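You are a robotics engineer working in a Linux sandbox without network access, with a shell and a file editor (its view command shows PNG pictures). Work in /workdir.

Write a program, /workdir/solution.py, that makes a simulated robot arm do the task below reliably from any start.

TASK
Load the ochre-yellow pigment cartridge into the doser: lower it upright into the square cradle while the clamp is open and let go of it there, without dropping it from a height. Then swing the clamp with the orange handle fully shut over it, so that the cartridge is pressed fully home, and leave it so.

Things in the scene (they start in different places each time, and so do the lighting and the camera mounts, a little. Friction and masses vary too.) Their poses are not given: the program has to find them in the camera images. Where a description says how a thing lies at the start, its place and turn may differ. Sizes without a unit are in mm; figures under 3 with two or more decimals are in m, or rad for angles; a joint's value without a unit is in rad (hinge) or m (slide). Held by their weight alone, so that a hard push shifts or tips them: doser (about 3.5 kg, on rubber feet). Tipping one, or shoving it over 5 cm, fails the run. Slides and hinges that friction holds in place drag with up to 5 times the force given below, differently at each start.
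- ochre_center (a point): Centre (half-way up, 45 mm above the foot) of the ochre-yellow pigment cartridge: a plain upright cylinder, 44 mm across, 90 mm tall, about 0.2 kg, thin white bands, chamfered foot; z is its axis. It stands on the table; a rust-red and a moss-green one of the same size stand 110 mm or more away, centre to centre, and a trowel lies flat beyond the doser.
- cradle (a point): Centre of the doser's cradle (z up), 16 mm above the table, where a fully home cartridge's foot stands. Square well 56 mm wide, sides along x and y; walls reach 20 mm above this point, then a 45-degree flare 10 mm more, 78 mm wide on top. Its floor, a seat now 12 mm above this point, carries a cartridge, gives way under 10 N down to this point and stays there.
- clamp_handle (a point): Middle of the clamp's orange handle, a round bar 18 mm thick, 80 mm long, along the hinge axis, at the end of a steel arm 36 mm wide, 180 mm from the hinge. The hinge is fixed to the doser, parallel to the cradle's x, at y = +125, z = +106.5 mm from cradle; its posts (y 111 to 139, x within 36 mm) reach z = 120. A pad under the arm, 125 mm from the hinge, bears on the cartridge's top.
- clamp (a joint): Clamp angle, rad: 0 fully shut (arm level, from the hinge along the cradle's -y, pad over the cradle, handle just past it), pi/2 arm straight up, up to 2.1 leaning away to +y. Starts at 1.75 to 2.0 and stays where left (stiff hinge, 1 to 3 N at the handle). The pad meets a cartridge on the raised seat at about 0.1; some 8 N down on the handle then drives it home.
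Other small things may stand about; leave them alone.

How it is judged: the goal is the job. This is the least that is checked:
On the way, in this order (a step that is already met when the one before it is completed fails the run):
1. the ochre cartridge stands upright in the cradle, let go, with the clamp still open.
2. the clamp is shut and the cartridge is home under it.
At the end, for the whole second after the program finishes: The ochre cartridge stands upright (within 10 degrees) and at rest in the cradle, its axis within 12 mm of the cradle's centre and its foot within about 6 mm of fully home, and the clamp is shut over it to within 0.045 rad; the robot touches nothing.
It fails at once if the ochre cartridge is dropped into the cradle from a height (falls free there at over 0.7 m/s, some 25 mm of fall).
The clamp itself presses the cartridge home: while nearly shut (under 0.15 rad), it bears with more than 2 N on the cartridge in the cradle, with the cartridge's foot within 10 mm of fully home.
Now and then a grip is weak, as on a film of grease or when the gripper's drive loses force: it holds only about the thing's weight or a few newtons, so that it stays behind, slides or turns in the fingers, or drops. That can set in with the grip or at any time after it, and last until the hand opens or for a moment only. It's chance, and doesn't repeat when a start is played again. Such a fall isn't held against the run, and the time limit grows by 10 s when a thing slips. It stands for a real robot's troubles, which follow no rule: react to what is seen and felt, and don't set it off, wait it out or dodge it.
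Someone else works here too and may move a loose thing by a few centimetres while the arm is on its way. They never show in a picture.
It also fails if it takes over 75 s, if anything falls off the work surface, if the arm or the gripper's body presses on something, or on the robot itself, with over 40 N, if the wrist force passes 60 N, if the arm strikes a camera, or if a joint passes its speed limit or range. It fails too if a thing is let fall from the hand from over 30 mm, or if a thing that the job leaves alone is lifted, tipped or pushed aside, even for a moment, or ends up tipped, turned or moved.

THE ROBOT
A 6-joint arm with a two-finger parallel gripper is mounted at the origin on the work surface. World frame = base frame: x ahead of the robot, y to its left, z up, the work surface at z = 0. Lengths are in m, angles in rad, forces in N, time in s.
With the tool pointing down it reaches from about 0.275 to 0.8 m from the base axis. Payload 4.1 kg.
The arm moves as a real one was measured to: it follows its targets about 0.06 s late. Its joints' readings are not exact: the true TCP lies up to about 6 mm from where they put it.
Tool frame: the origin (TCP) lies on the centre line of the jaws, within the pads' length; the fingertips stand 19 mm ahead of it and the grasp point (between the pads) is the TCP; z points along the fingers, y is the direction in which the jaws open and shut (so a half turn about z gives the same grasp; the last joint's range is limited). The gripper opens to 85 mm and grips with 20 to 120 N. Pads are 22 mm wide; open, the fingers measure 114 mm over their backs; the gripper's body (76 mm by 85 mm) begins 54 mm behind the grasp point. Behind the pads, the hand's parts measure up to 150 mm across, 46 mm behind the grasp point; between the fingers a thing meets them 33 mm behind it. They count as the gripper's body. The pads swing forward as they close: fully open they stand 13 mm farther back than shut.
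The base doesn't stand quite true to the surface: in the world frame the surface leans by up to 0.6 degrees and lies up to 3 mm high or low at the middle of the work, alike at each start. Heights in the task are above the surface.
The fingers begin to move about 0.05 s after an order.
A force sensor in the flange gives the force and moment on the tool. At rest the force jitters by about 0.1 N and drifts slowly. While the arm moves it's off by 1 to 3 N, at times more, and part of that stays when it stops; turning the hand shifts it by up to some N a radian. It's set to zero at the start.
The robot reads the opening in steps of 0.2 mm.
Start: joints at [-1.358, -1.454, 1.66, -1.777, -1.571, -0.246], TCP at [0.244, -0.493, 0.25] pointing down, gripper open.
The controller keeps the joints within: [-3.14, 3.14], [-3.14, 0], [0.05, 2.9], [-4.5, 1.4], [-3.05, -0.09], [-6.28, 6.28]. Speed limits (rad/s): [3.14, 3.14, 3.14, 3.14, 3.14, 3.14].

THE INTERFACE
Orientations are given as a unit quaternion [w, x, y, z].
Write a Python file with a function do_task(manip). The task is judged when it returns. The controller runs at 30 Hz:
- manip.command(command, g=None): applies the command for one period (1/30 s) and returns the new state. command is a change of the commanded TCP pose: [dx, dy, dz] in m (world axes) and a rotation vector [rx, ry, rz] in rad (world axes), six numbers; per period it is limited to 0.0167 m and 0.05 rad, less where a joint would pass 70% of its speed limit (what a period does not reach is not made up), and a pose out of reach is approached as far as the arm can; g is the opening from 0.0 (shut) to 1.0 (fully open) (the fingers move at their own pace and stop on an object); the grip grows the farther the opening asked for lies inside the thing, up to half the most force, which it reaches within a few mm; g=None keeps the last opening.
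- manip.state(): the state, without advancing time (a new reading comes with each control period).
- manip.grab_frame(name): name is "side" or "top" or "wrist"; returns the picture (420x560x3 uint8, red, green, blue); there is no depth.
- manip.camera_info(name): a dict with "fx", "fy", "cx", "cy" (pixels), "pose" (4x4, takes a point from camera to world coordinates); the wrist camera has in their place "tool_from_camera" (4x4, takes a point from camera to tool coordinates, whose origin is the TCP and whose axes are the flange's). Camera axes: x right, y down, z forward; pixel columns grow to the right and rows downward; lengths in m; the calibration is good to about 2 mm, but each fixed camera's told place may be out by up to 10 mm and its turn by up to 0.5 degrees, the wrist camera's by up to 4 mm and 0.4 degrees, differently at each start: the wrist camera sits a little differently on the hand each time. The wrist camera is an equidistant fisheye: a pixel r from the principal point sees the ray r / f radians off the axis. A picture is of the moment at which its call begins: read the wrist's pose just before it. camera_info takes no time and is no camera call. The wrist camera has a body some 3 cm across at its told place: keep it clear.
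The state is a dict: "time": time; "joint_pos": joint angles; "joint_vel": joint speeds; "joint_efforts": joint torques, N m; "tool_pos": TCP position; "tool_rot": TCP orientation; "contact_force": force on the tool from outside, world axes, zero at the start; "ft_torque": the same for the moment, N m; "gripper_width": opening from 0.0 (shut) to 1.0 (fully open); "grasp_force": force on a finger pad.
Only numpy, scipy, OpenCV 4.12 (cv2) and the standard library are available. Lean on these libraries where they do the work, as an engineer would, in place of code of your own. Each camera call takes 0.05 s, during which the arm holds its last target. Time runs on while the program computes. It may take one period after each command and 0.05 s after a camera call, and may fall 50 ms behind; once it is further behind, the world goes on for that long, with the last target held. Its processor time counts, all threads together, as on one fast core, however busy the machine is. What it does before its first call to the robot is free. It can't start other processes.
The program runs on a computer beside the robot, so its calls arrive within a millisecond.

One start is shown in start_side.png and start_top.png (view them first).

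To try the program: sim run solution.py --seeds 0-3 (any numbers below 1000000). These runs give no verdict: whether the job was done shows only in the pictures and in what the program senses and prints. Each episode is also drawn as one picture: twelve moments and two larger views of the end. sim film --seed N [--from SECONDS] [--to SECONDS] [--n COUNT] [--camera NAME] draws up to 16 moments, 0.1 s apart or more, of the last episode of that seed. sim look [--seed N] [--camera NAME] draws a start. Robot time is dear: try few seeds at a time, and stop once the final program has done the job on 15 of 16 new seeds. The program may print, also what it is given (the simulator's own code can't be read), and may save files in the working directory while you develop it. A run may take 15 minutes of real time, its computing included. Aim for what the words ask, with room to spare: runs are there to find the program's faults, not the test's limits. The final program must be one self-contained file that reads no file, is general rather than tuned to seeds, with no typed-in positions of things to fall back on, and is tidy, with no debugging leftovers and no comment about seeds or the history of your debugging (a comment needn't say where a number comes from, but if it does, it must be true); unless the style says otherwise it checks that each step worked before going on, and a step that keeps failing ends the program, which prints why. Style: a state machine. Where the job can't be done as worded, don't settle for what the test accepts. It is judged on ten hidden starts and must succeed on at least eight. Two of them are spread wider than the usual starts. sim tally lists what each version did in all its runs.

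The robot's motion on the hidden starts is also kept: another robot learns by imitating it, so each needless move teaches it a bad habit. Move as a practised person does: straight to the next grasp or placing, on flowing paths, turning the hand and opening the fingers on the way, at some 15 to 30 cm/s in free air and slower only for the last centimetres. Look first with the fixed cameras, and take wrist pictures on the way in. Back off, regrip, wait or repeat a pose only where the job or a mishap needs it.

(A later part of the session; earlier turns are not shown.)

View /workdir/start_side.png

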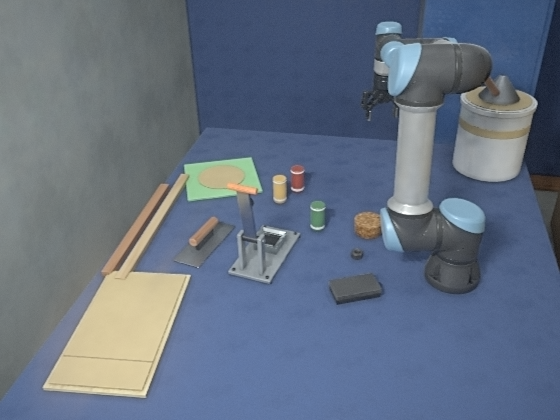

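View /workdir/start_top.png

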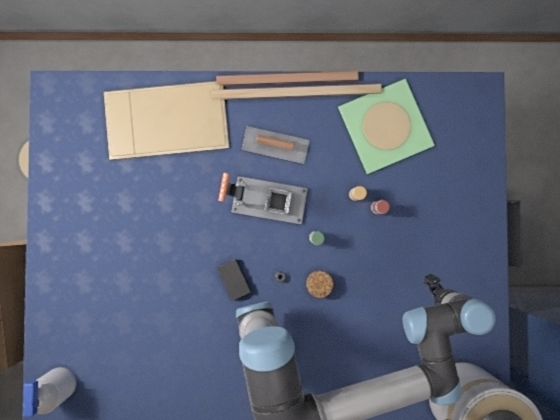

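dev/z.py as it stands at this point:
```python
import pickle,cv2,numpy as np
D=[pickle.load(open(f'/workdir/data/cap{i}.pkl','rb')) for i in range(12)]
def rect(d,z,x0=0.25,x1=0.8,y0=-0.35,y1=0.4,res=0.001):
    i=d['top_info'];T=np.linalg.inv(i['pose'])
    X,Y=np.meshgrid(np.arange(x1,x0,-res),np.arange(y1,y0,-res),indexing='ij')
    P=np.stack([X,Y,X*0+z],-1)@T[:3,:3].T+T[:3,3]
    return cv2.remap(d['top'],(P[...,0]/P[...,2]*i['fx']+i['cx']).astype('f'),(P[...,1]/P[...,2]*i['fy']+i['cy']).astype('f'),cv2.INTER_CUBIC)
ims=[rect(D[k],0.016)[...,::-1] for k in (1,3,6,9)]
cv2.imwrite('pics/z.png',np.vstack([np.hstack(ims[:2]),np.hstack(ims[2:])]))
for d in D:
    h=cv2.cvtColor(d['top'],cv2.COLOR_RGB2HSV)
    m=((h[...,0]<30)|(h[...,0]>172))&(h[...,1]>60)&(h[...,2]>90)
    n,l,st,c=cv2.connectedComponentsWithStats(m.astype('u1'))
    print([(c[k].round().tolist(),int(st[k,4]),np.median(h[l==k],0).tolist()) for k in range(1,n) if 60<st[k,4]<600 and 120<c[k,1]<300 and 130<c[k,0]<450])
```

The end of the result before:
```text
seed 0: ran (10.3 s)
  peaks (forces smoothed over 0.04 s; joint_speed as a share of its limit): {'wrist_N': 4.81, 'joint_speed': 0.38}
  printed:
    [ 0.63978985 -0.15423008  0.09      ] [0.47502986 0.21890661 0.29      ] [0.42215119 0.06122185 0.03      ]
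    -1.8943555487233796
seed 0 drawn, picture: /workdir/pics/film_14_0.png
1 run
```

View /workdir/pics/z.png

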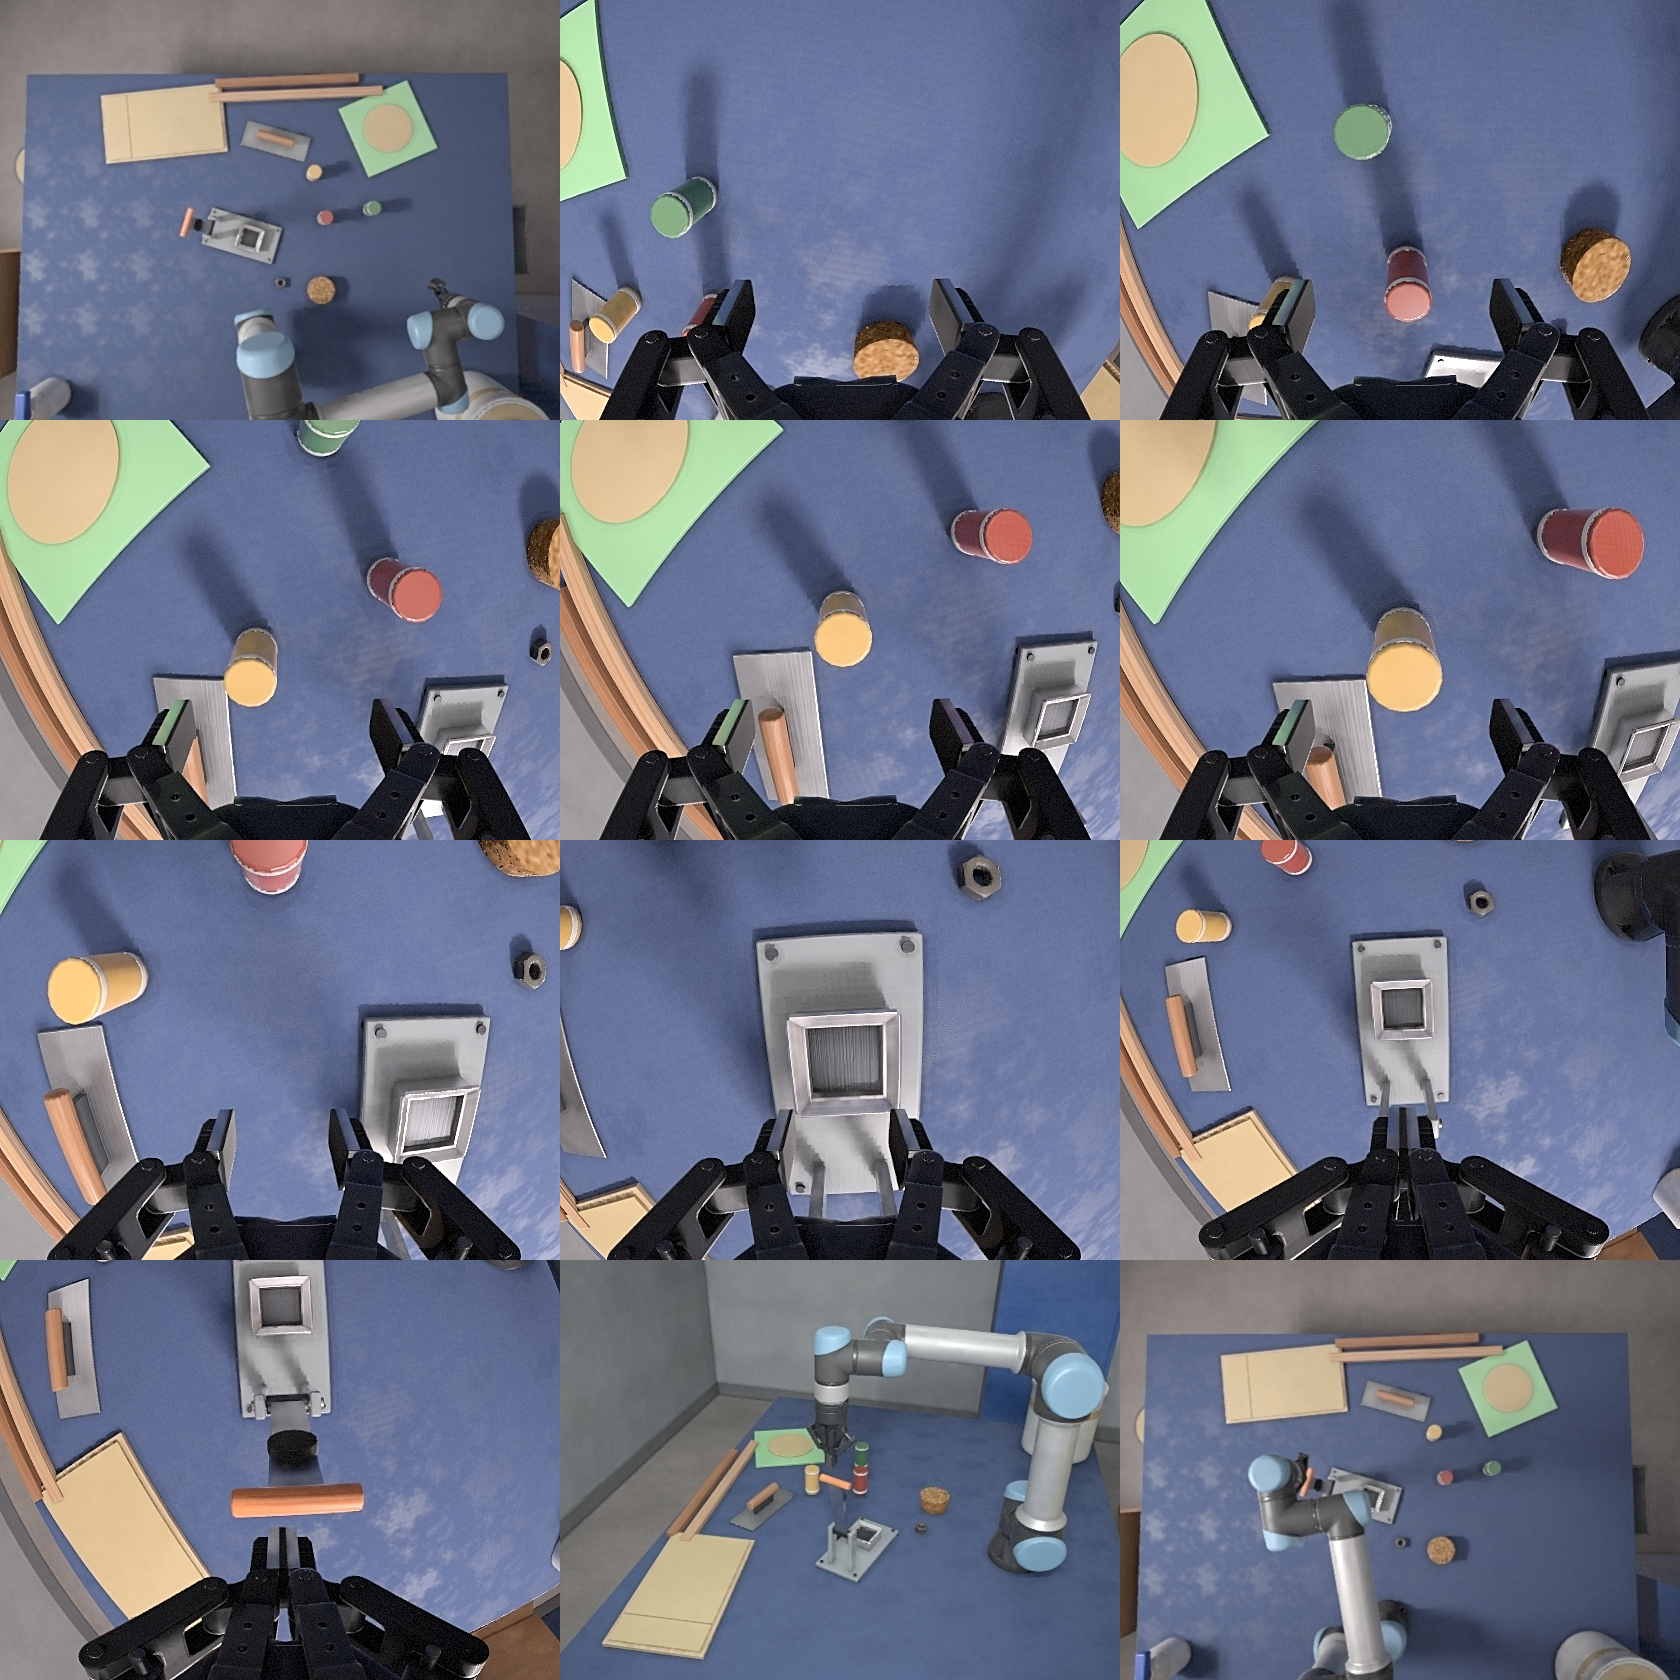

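```bash
cd /workdir; cat > dev/z.py <<'E'
import pickle,cv2,numpy as np
from scipy.spatial.transform import Rotation as R
L=pickle.load(open('/workdir/data/ex0.pkl','rb'))
def proj(l,P):
    i=l['info'];s=l['state'];q=s['tool_rot'];T=np.eye(4);T[:3,:3]=R.from_quat([*q[1:],q[0]]).as_matrix();T[:3,3]=s['tool_pos']
    T=np.linalg.inv(T@i['tool_from_camera']);C=P@T[:3,:3].T+T[:3,3];r=np.hypot(C[...,0],C[...,1]);k=np.arctan2(r,C[...,2])/r
    return (C[...,0]*k*i['fx']+i['cx']).astype('f'),(C[...,1]*k*i['fy']+i['cy']).astype('f')
def rect(l,z):
    yaw=-1.894+np.pi/2;c=np.array([.422,.061])
    x,y=np.meshgrid(np.arange(-.1,.1,.0004),np.arange(.18,-.12,-.0004))
    P=np.stack([c[0]+x*np.cos(yaw)-y*np.sin(yaw),c[1]+x*np.sin(yaw)+y*np.cos(yaw),x*0+z],-1)
    return cv2.remap(l['img'],*proj(l,P),cv2.INTER_CUBIC)[...,::-1]
a=np.hstack([rect(L[k],.016) for k in(6,7,8,9)]);b=np.hstack([rect(L[k],.046) for k in(6,7,8,9)])
cv2.imwrite('pics/z.png',np.vstack([a,b]))
cv2.imwrite('pics/z2.png',np.hstack([cv2.resize(L[6]['img'][80:220,30:170,::-1],None,fx=5,fy=5,interpolation=cv2.INTER_CUBIC),cv2.resize(L[5]['img'][170:310,215:355,::-1],None,fx=5,fy=5,interpolation=cv2.INTER_CUBIC)]))
for l in L: print(l['state']['tool_pos'].round(4),l['state']['contact_force'].round(2),l['state']['time'])
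E
python3 dev/z.py
```

View /workdir/pics/z.png

View /workdir/pics/z2.png

```text
[ 0.2436 -0.4931  0.2503] [0. 0. 0.] 0.0
[ 0.3592 -0.3944  0.2357] [ 0.03 -1.39 -0.64] 0.8833
[ 0.4914 -0.2812  0.2189] [ 3.07 -2.25 -0.44] 1.4333
[ 0.6029 -0.1858  0.2047] [ 4.08 -2.41 -0.15] 1.9833
[ 0.6398 -0.1542  0.2   ] [ 3.94 -2.73 -0.1 ] 2.6667
[ 0.6398 -0.1542  0.135 ] [ 3.79 -2.71  0.19] 3.5833
[ 0.531  -0.0465  0.15  ] [ 4.18 -2.62 -0.23] 4.9
[0.4221 0.0612 0.14  ] [ 4.16 -2.61 -0.17] 6.2167
[0.4222 0.0612 0.34  ] [ 4.24 -2.88 -0.45] 7.5333
[0.475  0.2189 0.36  ] [ 3.99 -2.85 -0.22] 8.85
[0.475  0.2189 0.36  ] [ 3.8  -2.87 -0.26] 8.9
[0.4751 0.2189 0.36  ] [ 3.78 -2.77 -0.08] 8.95
```

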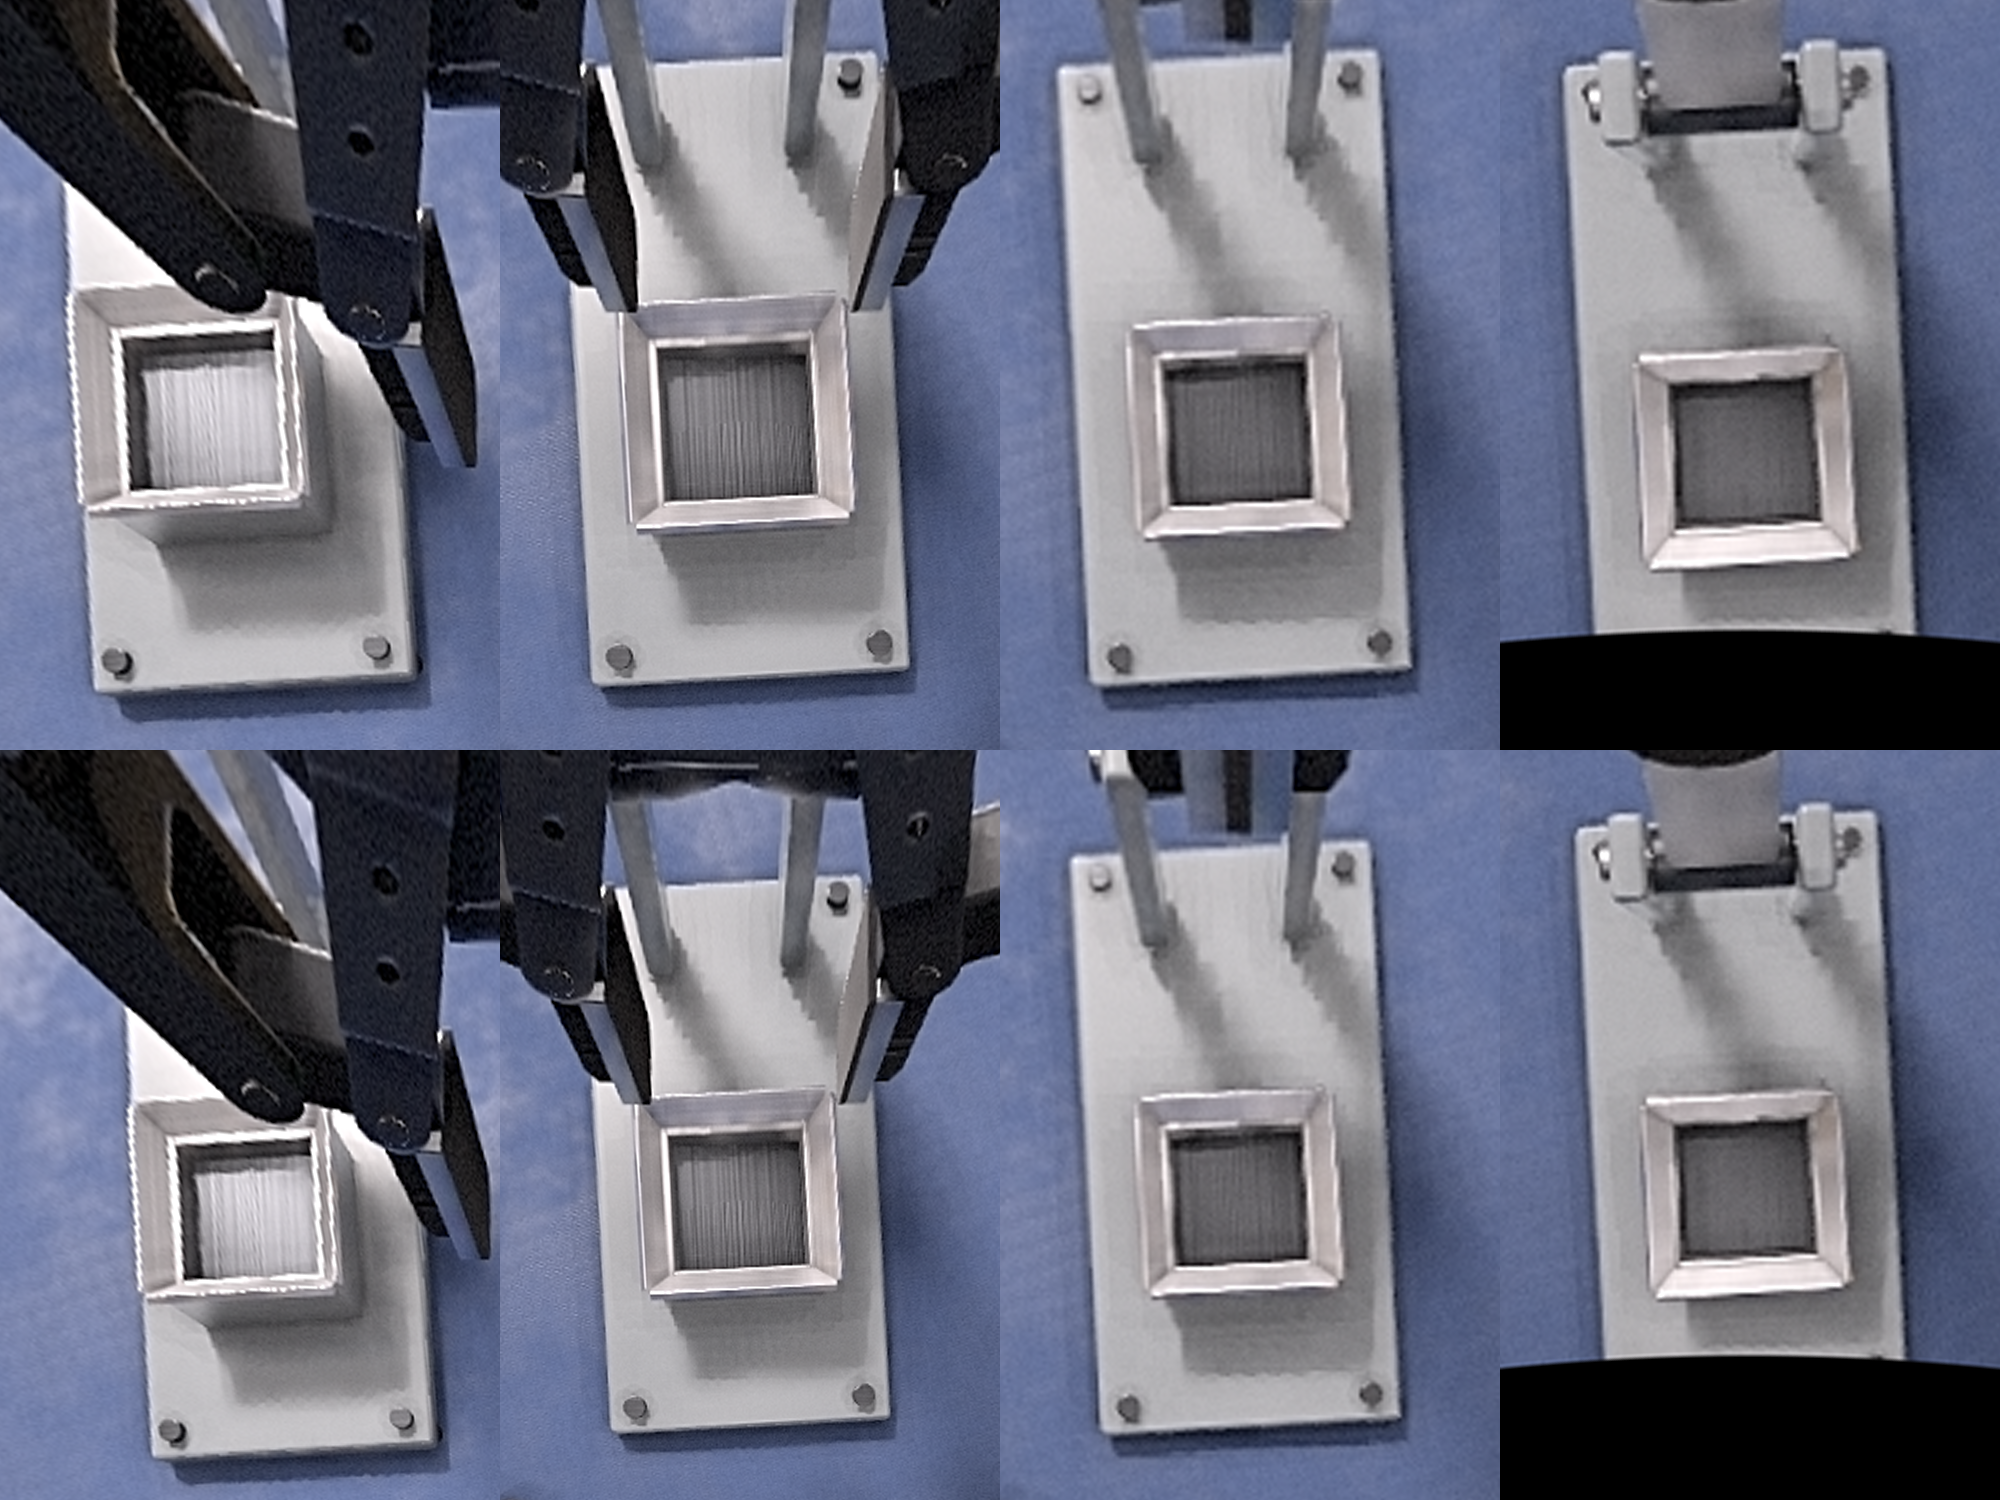

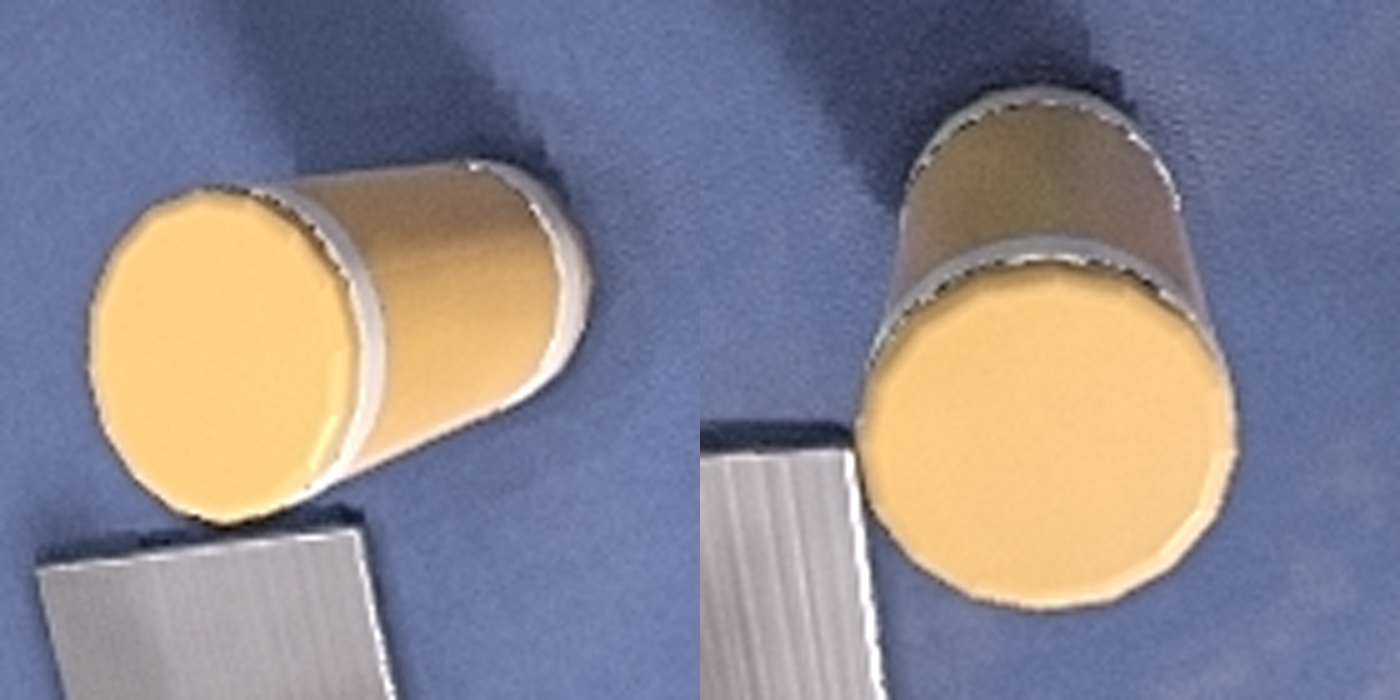

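```bash
cd /workdir; cat > dev/z2.py <<'E'
exec(open('dev/z.py').read().split('def rect')[0])
from scipy.optimize import least_squares
# top disc centre by hand in two views
obs=[(5,215+(1048-700)/5,170+441/5),(6,30+221/5,80+356/5),(4,283,216)]
f=lambda p:np.concatenate([np.array(proj(L[k],p[None]),float).ravel()-(u,v) for k,u,v in obs])
r=least_squares(f,np.array([.64,-.154,.09]),diff_step=1e-3);print(r.x,r.fun);c=r.x
a,h=np.meshgrid(np.linspace(-np.pi,np.pi,500),np.arange(.005,-.1,-.000125))
P=np.stack([c[0]+.022*np.cos(a),c[1]+.022*np.sin(a),c[2]+h],-1)
ims=[cv2.remap(L[k]['img'],*proj(L[k],P),cv2.INTER_CUBIC)[...,::-1].copy() for k in(5,6,8)]
o=np.hstack(ims)
for z in range(0,91,10): y=int((95-z)*8);cv2.line(o,(0,y),(1500,y),(0,255,0));cv2.putText(o,str(z),(0,y),0,.6,(0,0,255))
cv2.imwrite('pics/z.png',o)
E
python3 dev/z2.py
```

View /workdir/pics/z.png

```text
[ 0.63788364 -0.14947293  0.08851599] [-0.59224854 -0.27421875  0.80278473 -2.52910156 -0.15713501  3.33068848]
```

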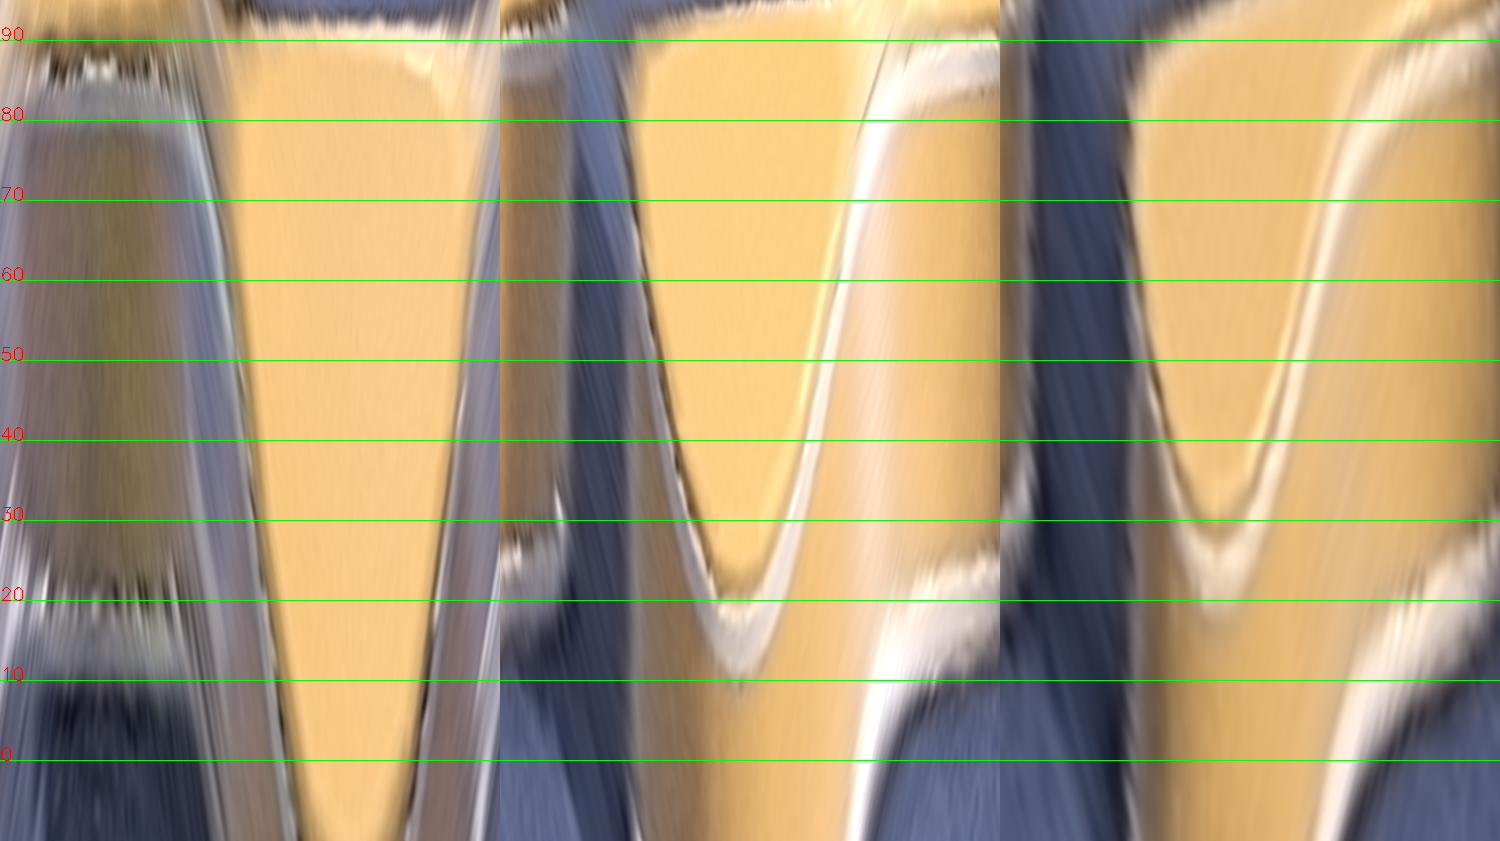

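```bash
cd /workdir; cat > dev/p1.py <<'E'
"""Load the ochre cartridge into the doser's cradle and shut the clamp over it.

The top camera gives the layout, the wrist camera refines it on the way in, and
the force sensor tells when the cartridge is seated and when the clamp is shut.
The job is a state machine (class Job). Units are m, rad, N and s.
"""
from dataclasses import dataclass, replace

import cv2
import numpy as np
from scipy.spatial.transform import Rotation

UP = np.array([0.0, 0.0, 1.0])

# Robot.
PERIOD = 1 / 30
CAMERA_PERIODS = 1.5                  # duration of a camera call
MAX_STEP, MAX_TURN = 0.0165, 0.049    # per period
MAX_OPENING = 0.085
TIP_AHEAD, PAD_HALF_WIDTH = 0.019, 0.011
REACH = (0.275, 0.8)

# Cartridge. Heights are above its foot.
RADIUS, HEIGHT = 0.022, 0.090
FOOT_BAND, TOP_BAND = (0.008, 0.018), (0.078, 0.085)

# Doser, in the cradle's frame.
CRADLE_ABOVE_TABLE = 0.016
PLATE_X, PLATE_Y = (-0.065, 0.065), (-0.095, 0.155)
SEAT_Z = 0.012
WELL_HALF, WELL_Z = 0.028, 0.020
RIM_HALF, RIM_Z = 0.040, 0.030
HINGE = np.array([0.0, 0.125, 0.1065])
LEVER, BAR_RADIUS, BAR_HALF = 0.180, 0.009, 0.040

# Hue range (OpenCV's 0..180, wrapping) and least saturation.
COLOURS = {"ochre": (15, 32, 45), "orange": (2, 13, 50), "red": (170, 7, 55), "green": (45, 85, 45)}


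# --------------------------------------------------------------------------- geometry

def unit(v):
    return v / np.linalg.norm(v, axis=-1, keepdims=True)


def limited(v, most):
    return v * min(1.0, most / max(np.linalg.norm(v), 1e-12))


def level(v):
    """The horizontal part of a vector."""
    return v * [1.0, 1.0, 0.0]


def heading(angle):
    return np.array([np.cos(angle), np.sin(angle), 0.0])


def hand_pose(fingers, camera_side):
    """The tool's orientation, from the way its fingers point and the side its camera is on."""
    return Rotation.from_matrix(np.column_stack([camera_side, np.cross(fingers, camera_side), fingers]))


@dataclass
class Cartridge:
    top: np.ndarray
    axis: np.ndarray    # from foot to top

    @property
    def foot(self):
        return self.top - HEIGHT * self.axis

    @property
    def centre(self):
        return self.top - HEIGHT / 2 * self.axis

    @property
    def lean(self):
        return np.arccos(np.clip(self.axis[2], -1, 1))

    def moved(self, step):
        """Shifted by step[:3] and turned about its top by the rotation vector step[3:]."""
        return Cartridge(self.top + step[:3], unit(self.axis + np.cross(step[3:], self.axis)))


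@dataclass
class Doser:
    cradle: np.ndarray
    yaw: float
    clamp: float

    @property
    def front(self):
        """From the hinge towards the cradle."""
        return heading(self.yaw - np.pi / 2)

    def world(self, points):
        return self.cradle + np.asarray(points) @ np.array([heading(self.yaw), -self.front, UP])

    def local(self, points):
        return (points - self.cradle) @ np.array([heading(self.yaw), -self.front, UP]).T

    def moved(self, step):
        return Doser(self.cradle + step[:3], self.yaw + step[3], self.clamp + step[4])


def handle_at(angle):
    """The middle of the handle in the cradle's frame."""
    return HINGE + LEVER * np.array([0.0, -np.cos(angle), np.sin(angle)])


# --------------------------------------------------------------------------- vision

class View:
    """A picture and the camera that took it."""

    def __init__(self, image, info, tool_pos, tool_rot):
        self.image = image
        self.focal = np.array([info["fx"], info["fy"]])
        self.principal = np.array([info["cx"], info["cy"]])
        self.fisheye = "tool_from_camera" in info
        self.tool_pos, self.tool_rot = tool_pos, tool_rot
        pose = np.asarray(info["tool_from_camera" if self.fisheye else "pose"])
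        self.axes, self.eye = pose[:3, :3], pose[:3, 3]
        if self.fisheye:
            self.axes, self.eye = tool_rot.as_matrix() @ self.axes, tool_pos + tool_rot.apply(self.eye)

    def project(self, points):
        p = (points - self.eye) @ self.axes
        if self.fisheye:
            r = np.hypot(p[..., 0], p[..., 1]) + 1e-9
            scale = np.arctan2(r, p[..., 2]) / r
        else:
            scale = 1 / p[..., 2]
        return p[..., :2] * scale[..., None] * self.focal + self.principal

    def sample(self, pixels):
        return cv2.remap(self.image, pixels.astype(np.float32), None, cv2.INTER_LINEAR)

    def plan(self, centre, half, cell, yaw=0.0):
        """The picture mapped onto a level square grid about centre, and that grid's points."""
        ticks = cell * np.arange(-round(half / cell), round(half / cell) + 1)
        grid = centre + ticks[None, :, None] * heading(yaw) + ticks[:, None, None] * heading(yaw + np.pi / 2)
        return self.sample(self.project(grid)), grid


def colour_mask(image, name):
    low, high, saturation = COLOURS[name]
    h, s, v = cv2.split(cv2.cvtColor(image, cv2.COLOR_RGB2HSV))
    return (((h.astype(int) - low) % 180 <= (high - low) % 180) & (s >= saturation) & (v >= 60)).astype(np.uint8)


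def warmth(image):
    """High on ochre and orange, zero on white and steel, low on blue."""
    red, blue = image[..., 0].astype(np.float32), image[..., 2].astype(np.float32)
    return 2 * (red - blue) / (red + blue + 30)


def lightness(image):
    """Log of the red channel, in which the doser stands out most from the blue table."""
    return np.log(image[..., 0].astype(np.float32) + 30)


def fit_edges(view, thing, edges_of, feature, spread, reaches=(6, 3, 2)):
    """Move a thing until its edges lie on those in the picture.

    edges_of(thing) gives short segments (n, 2, 3) with the higher feature value
    on their left. spread is how far each parameter of thing.moved() may be out,
    reaches how many pixels are searched in each round. Returns the fitted thing
    and the share of its edges that were found.
    """
    spread = np.asarray(spread, float)
    free = np.flatnonzero(spread)
    total = np.zeros(len(spread))
    for reach in reaches:
        ends = view.project(edges_of(thing.moved(total * spread)))
        at, along = ends[:, 0], unit(ends[:, 1] - ends[:, 0])
        right = np.column_stack([-along[:, 1], along[:, 0]])
        offsets = np.arange(-reach - 1, reach + 1.01, 0.5)
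        strips = [view.sample((at + side * along)[:, None] + offsets[:, None] * right[:, None]) for side in (-1, 0, 1)]
        profile = np.mean([feature(strip) for strip in strips], axis=0)
        fall = profile[:, :-4] - profile[:, 4:]
        peak = fall.max(axis=1)
        near_peak = abs(np.arange(fall.shape[1]) - fall.argmax(axis=1)[:, None]) <= 3
        mass = np.maximum(fall - 0.6 * peak[:, None], 0) * near_peak + 1e-9
        gap = mass @ offsets[2:-2] / mass.sum(axis=1)
        clear = (peak > 0.08) & np.all([strip.max(axis=2).min(axis=1) > 22 for strip in strips], axis=0)

        slopes = np.zeros((len(at), len(spread)))
        for i in free:
            nudged = thing.moved((total + 0.01 * np.eye(len(spread))[i]) * spread)
            slopes[:, i] = np.sum((view.project(edges_of(nudged)[:, 0]) - at) * right, axis=1) / 0.01
        step = np.zeros(len(spread))
        for tolerance in (reach, reach / 2, 1.0, 0.7):
            weight = 0.3 * clear * np.minimum(peak / 0.25, 1) / (1 + ((gap - slopes @ step) / tolerance) ** 2)
            step = np.linalg.solve((slopes.T * weight) @ slopes + np.eye(len(spread)), (slopes.T * weight) @ gap - total)
        total += step
    return thing.moved(total * spread), np.mean(clear & (abs(gap - slopes @ step) < 1.2))


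def line_edges(start, end, count):
    points = np.linspace(start, end, count + 2)[1:-1]
    return np.stack([points, points + 1e-3 * (np.asarray(end) - start)], axis=1)


def rectangle_edges(xs, ys, z, spacing):
    corners = np.array([[xs[0], ys[0], z], [xs[1], ys[0], z], [xs[1], ys[1], z], [xs[0], ys[1], z]])
    return np.concatenate([line_edges(a, b, round(np.linalg.norm(b - a) / spacing))
                           for a, b in zip(corners, np.roll(corners, -1, axis=0))])


# The plate and the rim are lighter than what surrounds them, the well darker.
DOSER_EDGES = np.concatenate([
    rectangle_edges(PLATE_X, PLATE_Y, 0.0, 0.009),
    rectangle_edges((-RIM_HALF, RIM_HALF), (-RIM_HALF, RIM_HALF), RIM_Z, 0.008),
    rectangle_edges((WELL_HALF, -WELL_HALF), (-WELL_HALF, WELL_HALF), WELL_Z, 0.006)])


def cartridge_edges(cartridge, eye):
    """Where the cartridge's ochre ends, as seen from eye."""
    axis, to_eye = cartridge.axis, eye - cartridge.top
    near = unit(to_eye - (to_eye @ axis) * axis)
    side = np.cross(axis, near)

    def surface(angle, height):
        angle, height = np.asarray(angle)[..., None], np.asarray(height)[..., None]
        return cartridge.foot + height * axis + RADIUS * (np.cos(angle) * near + np.sin(angle) * side)

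    def arc(height, start, end, count):
        angles = np.linspace(start, end, count)
        return surface(np.column_stack([angles, angles + 1e-3 * (end - start)]), height)

    limb = np.arccos(min(RADIUS / (to_eye @ near), 0.9))
    top_rim = arc(HEIGHT - 0.001, 1.5, 2 * np.pi - 1.5, 24) if to_eye @ axis > 0 else arc(HEIGHT, 1.1, -1.1, 24)
    return np.concatenate([
        top_rim, arc(TOP_BAND[1], -1.1, 1.1, 16), arc(FOOT_BAND[1], -1.0, 1.0, 10),
        line_edges(surface(limb, FOOT_BAND[1]), surface(limb, TOP_BAND[0]), 6),
        line_edges(surface(-limb, TOP_BAND[0]), surface(-limb, FOOT_BAND[1]), 6)])


def handle_edges(doser, eye):
    """The outline of the handle, as seen from eye."""
    middle, along = doser.world(handle_at(doser.clamp)), heading(doser.yaw)
    across = unit(np.cross(eye - middle, along))
    corners = [middle + a * BAR_HALF * along + b * BAR_RADIUS * across for a, b in ((-1, -1), (1, -1), (1, 1), (-1, 1))]
    return np.concatenate([line_edges(corners[i - 1], corners[i], 6 if i % 2 == 0 else 12) for i in range(4)])


def find_lid(view, colour, centre, half, cell):
    """The best match for the top of a standing cartridge in a square about centre, or None."""
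    image, grid = view.plan(centre, half + 1.4 * RADIUS, cell)
    ticks = cell * np.arange(-int(1.4 * RADIUS / cell), int(1.4 * RADIUS / cell) + 1)
    r = np.hypot(*np.meshgrid(ticks, ticks)) / RADIUS
    disc, ring = r < 0.92, (r > 1.05) & (r < 1.4)
    match = cv2.filter2D(colour_mask(image, colour).astype(np.float32), -1, disc / disc.sum() - ring / ring.sum())
    _, score, _, (col, row) = cv2.minMaxLoc(match)
    return grid[row, col] if score > 0.6 else None


def track_standing(view, expected, half=0.06):
    """The standing cartridge near where it is expected, or None."""
    lid = find_lid(view, "ochre", expected.top, half, 0.002)
    if lid is None:
        return None
    seen, share = fit_edges(view, Cartridge(lid, UP), lambda c: cartridge_edges(c, view.eye), warmth,
                            [0.005, 0.005, 0.004, 0, 0, 0], (4, 2))
    return seen if share > 0.45 else None


def match_doser(view, doser, half):
    """The doser shifted by up to half to where its edges match best, and how well they do."""
    cell = 0.003
    count = round(half / cell)
    score = np.zeros((2 * count + 1,) * 2, np.float32)
    for z in (0.0, RIM_Z, WELL_Z):
        edges = DOSER_EDGES[DOSER_EDGES[:, 0, 2] == z]
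        image, _ = view.plan(doser.world([0, 0, z]), abs(edges[..., :2]).max() + half + 2 * cell, cell, doser.yaw)
        light = lightness(image)
        slope = np.clip(np.gradient(light), -0.15, 0.15) * (cv2.erode(image.max(axis=2), None) > 22)
        cells = np.rint(edges[:, 0, :2] / cell).astype(int) + len(light) // 2 - count
        for (col, row), (dx, dy, _) in zip(cells, unit(edges[:, 1] - edges[:, 0])):
            window = slope[:, row:row + len(score), col:col + len(score)]
            score += dx * window[0] - dy * window[1]
    _, best, _, (col, row) = cv2.minMaxLoc(score)
    return replace(doser, cradle=doser.world([(col - count) * cell, (row - count) * cell, 0])), best / len(DOSER_EDGES) / 0.15


def track_doser(view, expected, half=0.045):
    """The doser near where it is expected, or None."""
    doser, _ = match_doser(view, expected, half)
    seen, share = fit_edges(view, doser, lambda d: d.world(DOSER_EDGES), lightness, [0.005, 0.005, 0.003, 0.04, 0])
    return (seen, share)


def track_clamp(view, doser):
    """The clamp's angle, near the one expected, or None."""
    angles = doser.clamp + np.arange(-0.3, 0.3, 0.01)
    bars = doser.world([[handle_at(a) + [x, 0, 0] for x in np.linspace(-0.03, 0.03, 13)] for a in angles])
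    cover = colour_mask(view.sample(view.project(bars)), "orange").mean(axis=1)
    if cover.max() < 0.7:
        return None
    seen, share = fit_edges(view, replace(doser, clamp=np.average(angles, weights=cover ** 4)),
                            lambda d: handle_edges(d, view.eye), warmth, [0.002, 0.002, 0.0005, 0.01, 0.1])
    return seen.clamp, share


def find_doser(view, area):
    """The doser with its clamp open: each orange bar is tried as the handle, either way round."""
    cell, typical = 0.003, 1.87
    image, grid = view.plan(area[0] + (CRADLE_ABOVE_TABLE + handle_at(typical)[2]) * UP, area[1], cell)
    mask = cv2.morphologyEx(colour_mask(image, "orange"), cv2.MORPH_CLOSE, np.ones((3, 3), np.uint8))
    matches = []
    for outline in cv2.findContours(mask, cv2.RETR_EXTERNAL, cv2.CHAIN_APPROX_NONE)[0]:
        (col, row), sides, _ = cv2.minAreaRect(outline)
        if 0.05 < max(sides) * cell < 0.11 and 0.005 < min(sides) * cell < 0.035:
            dx, dy = cv2.fitLine(outline, cv2.DIST_L2, 0, 0.01, 0.01).ravel()[:2]
            for yaw in np.arctan2(dy, dx) + np.array([0, np.pi]):
                guess = Doser(grid[round(row), round(col)], yaw, typical)
                matches.append(match_doser(view, replace(guess, cradle=guess.world(-handle_at(typical))), 0.036))
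    return sorted(matches,key=lambda m:-m[1])
E
cat > dev/t1.py <<'E'
import pickle,time,sys
exec(open('/workdir/dev/p1.py').read())
def mk(img,info,s):
    q=s['tool_rot'];return View(img,info,s['tool_pos'],Rotation.from_quat([*q[1:],q[0]]))
def draw(im,view,E,col,k=1):
    for p in view.project(E[:,0]): cv2.circle(im,tuple(np.rint((p+.5)*k-.5).astype(int).tolist()),1,col,-1)
np.set_printoptions(precision=4,suppress=True)
area=(np.array([.5,0,0]),.45)
for i in range(12):
    d=pickle.load(open(f'/workdir/data/cap{i}.pkl','rb'));v=mk(d['top'],d['top_info'],d['state'])
    t=time.process_time();M=find_doser(v,area);D,sh=fit_edges(v,M[0][0],lambda d: d.world(DOSER_EDGES), lightness, [0.005, 0.005, 0, 0.06, 0],(3,2));c=track_clamp(v,D)
    l=[find_lid(v,n,area[0]+HEIGHT*UP,area[1],.003) for n in('ochre','red','green')]
    print(i,np.round([m[1] for m in M],2),D.cradle,round(D.yaw,3),round(M[0][0].yaw,3),round(sh,2),np.round(c,3),l,round(time.process_time()-t,3))
    if i==0: D0=replace(D,clamp=c[0]);C0=Cartridge(l[0],UP)
L=pickle.load(open('/workdir/data/ex0.pkl','rb'));ims=[]
for l in L[1:10]:
    v=mk(l['img'],l['info'],l['state']);t=time.process_time();c=track_standing(v,C0);t1=time.process_time();D,sh=track_doser(v,D0);t2=time.process_time()
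    print(c and c.top,D.cradle,round(D.yaw,3),round(sh,2),round(match_doser(v,D0,.045)[1],2),track_clamp(v,D),round(t1-t,3),round(t2-t1,3))
    im=l['img'][...,::-1].copy()
    if c: draw(im,v,cartridge_edges(c,v.eye),(0,0,255))
    draw(im,v,D.world(DOSER_EDGES),(0,255,0));draw(im,v,handle_edges(D,v.eye),(255,255,0));ims.append(im)
cv2.imwrite('/workdir/pics/z.png',np.vstack([np.hstack(ims[i*3:i*3+3]) for i in range(3)]))
E
OMP_NUM_THREADS=1 OPENBLAS_NUM_THREADS=1 python3 dev/t1.py
```

View /workdir/pics/z.png

```text
0 [0.81 0.12 0.12 0.08] [0.4264 0.0634 0.016 ] -0.295 -0.31 0.91 [1.783 0.917] [array([ 0.641, -0.156,  0.09 ]), array([ 0.494, -0.192,  0.09 ]), None] 0.058
1 [0.65 0.22 0.07 0.04] [0.5225 0.1756 0.016 ] 0.272 0.294 0.8 [1.85  0.917] [array([ 0.452, -0.075,  0.09 ]), array([ 0.497, -0.297,  0.09 ]), array([ 0.572, -0.189,  0.09 ])] 0.054
2 [0.69 0.13 0.08 0.05] [0.5272 0.0962 0.016 ] -0.246 -0.246 0.82 [1.886 0.944] [array([ 0.593, -0.162,  0.09 ]), array([ 0.515, -0.333,  0.09 ]), array([ 0.482, -0.195,  0.09 ])] 0.053
3 [0.7  0.15 0.14 0.1 ] [0.5162 0.0484 0.016 ] 0.049 0.055 0.79 [2.005 0.75 ] [array([ 0.401, -0.294,  0.09 ]), array([ 0.641, -0.267,  0.09 ]), None] 0.05
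4 [0.79 0.15 0.15 0.11] [ 0.5911 -0.0418  0.016 ] -0.258 -0.277 0.91 [1.973 0.861] [array([ 0.437, -0.081,  0.09 ]), array([ 0.539, -0.3  ,  0.09 ]), None] 0.05
5 [0.84 0.19 0.1  0.09] [ 0.5064 -0.0091  0.016 ] -0.137 -0.142 0.96 [1.809 0.944] [array([ 0.671, -0.111,  0.09 ]), array([ 0.434, -0.195,  0.09 ]), array([ 0.53 , -0.345,  0.09 ])] 0.048
6 [0.76 0.2  0.09 0.08 0.06 0.05] [0.4754 0.1012 0.016 ] -0.069 -0.072 0.93 [1.793 1.   ] [array([ 0.59, -0.21,  0.09]), array([ 0.518, -0.303,  0.09 ]), None] 0.054
7 [0.72 0.3  0.2  0.06] [0.5099 0.0659 0.016 ] -0.158 -0.154 0.88 [1.905 0.917] [array([ 0.497, -0.243,  0.09 ]), array([ 0.572, -0.243,  0.09 ]), None] 0.053
8 [0.8  0.15 0.15 0.09] [0.5061 0.0079 0.016 ] 0.17 0.182 0.94 [1.788 0.972] [array([ 0.557, -0.192,  0.09 ]), array([ 0.464, -0.315,  0.09 ]), None] 0.051
9 [0.82 0.16 0.11 0.09] [ 0.4409 -0.018   0.016 ] 0.162 0.166 0.96 [1.947 0.889] [array([ 0.509, -0.165,  0.09 ]), array([ 0.56 , -0.234,  0.09 ]), array([ 0.497, -0.309,  0.09 ])] 0.052
10 [0.76 0.16 0.11 0.09] [ 0.4522 -0.0552  0.016 ] -0.214 -0.223 0.94 [1.813 0.944] [array([ 0.62 , -0.237,  0.09 ]), array([ 0.524, -0.348,  0.09 ]), None] 0.05
11 [0.73 0.13 0.12 0.08] [ 0.4413 -0.0246  0.016 ] -0.28 -0.274 0.88 [1.893 0.833] [array([ 0.581, -0.255,  0.09 ]), array([ 0.386, -0.165,  0.09 ]), array([ 0.566, -0.159,  0.09 ])] 0.053
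[ 0.6357 -0.1439  0.0919] [0.4594 0.0684 0.0157] -0.298 0.11 0.06 None 0.004 0.005
None [0.4438 0.0552 0.0168] -0.278 0.1 0.11 None 0.001 0.005
[ 0.6367 -0.1498  0.0943] [0.4152 0.0627 0.0174] -0.258 0.38 0.25 None 0.003 0.005
[ 0.6375 -0.1508  0.0957] [0.4178 0.0608 0.0197] -0.264 0.58 0.53 None 0.003 0.005
[ 0.6375 -0.1506  0.0943] [0.4188 0.0602 0.0188] -0.278 0.5 0.35 None 0.003 0.005
[ 0.6388 -0.1483  0.0938] [0.4174 0.064  0.0182] -0.258 0.56 0.46 None 0.003 0.005
None [0.4186 0.0666 0.0144] -0.275 0.8 0.53 None 0.001 0.005
[ 0.6418 -0.1472  0.093 ] [0.4187 0.0664 0.0139] -0.268 0.94 0.67 None 0.003 0.005
None [0.4209 0.0642 0.0143] -0.268 0.82 0.65 (np.float64(1.792388630037163), np.float64(0.8333333333333334)) 0.001 0.005
```

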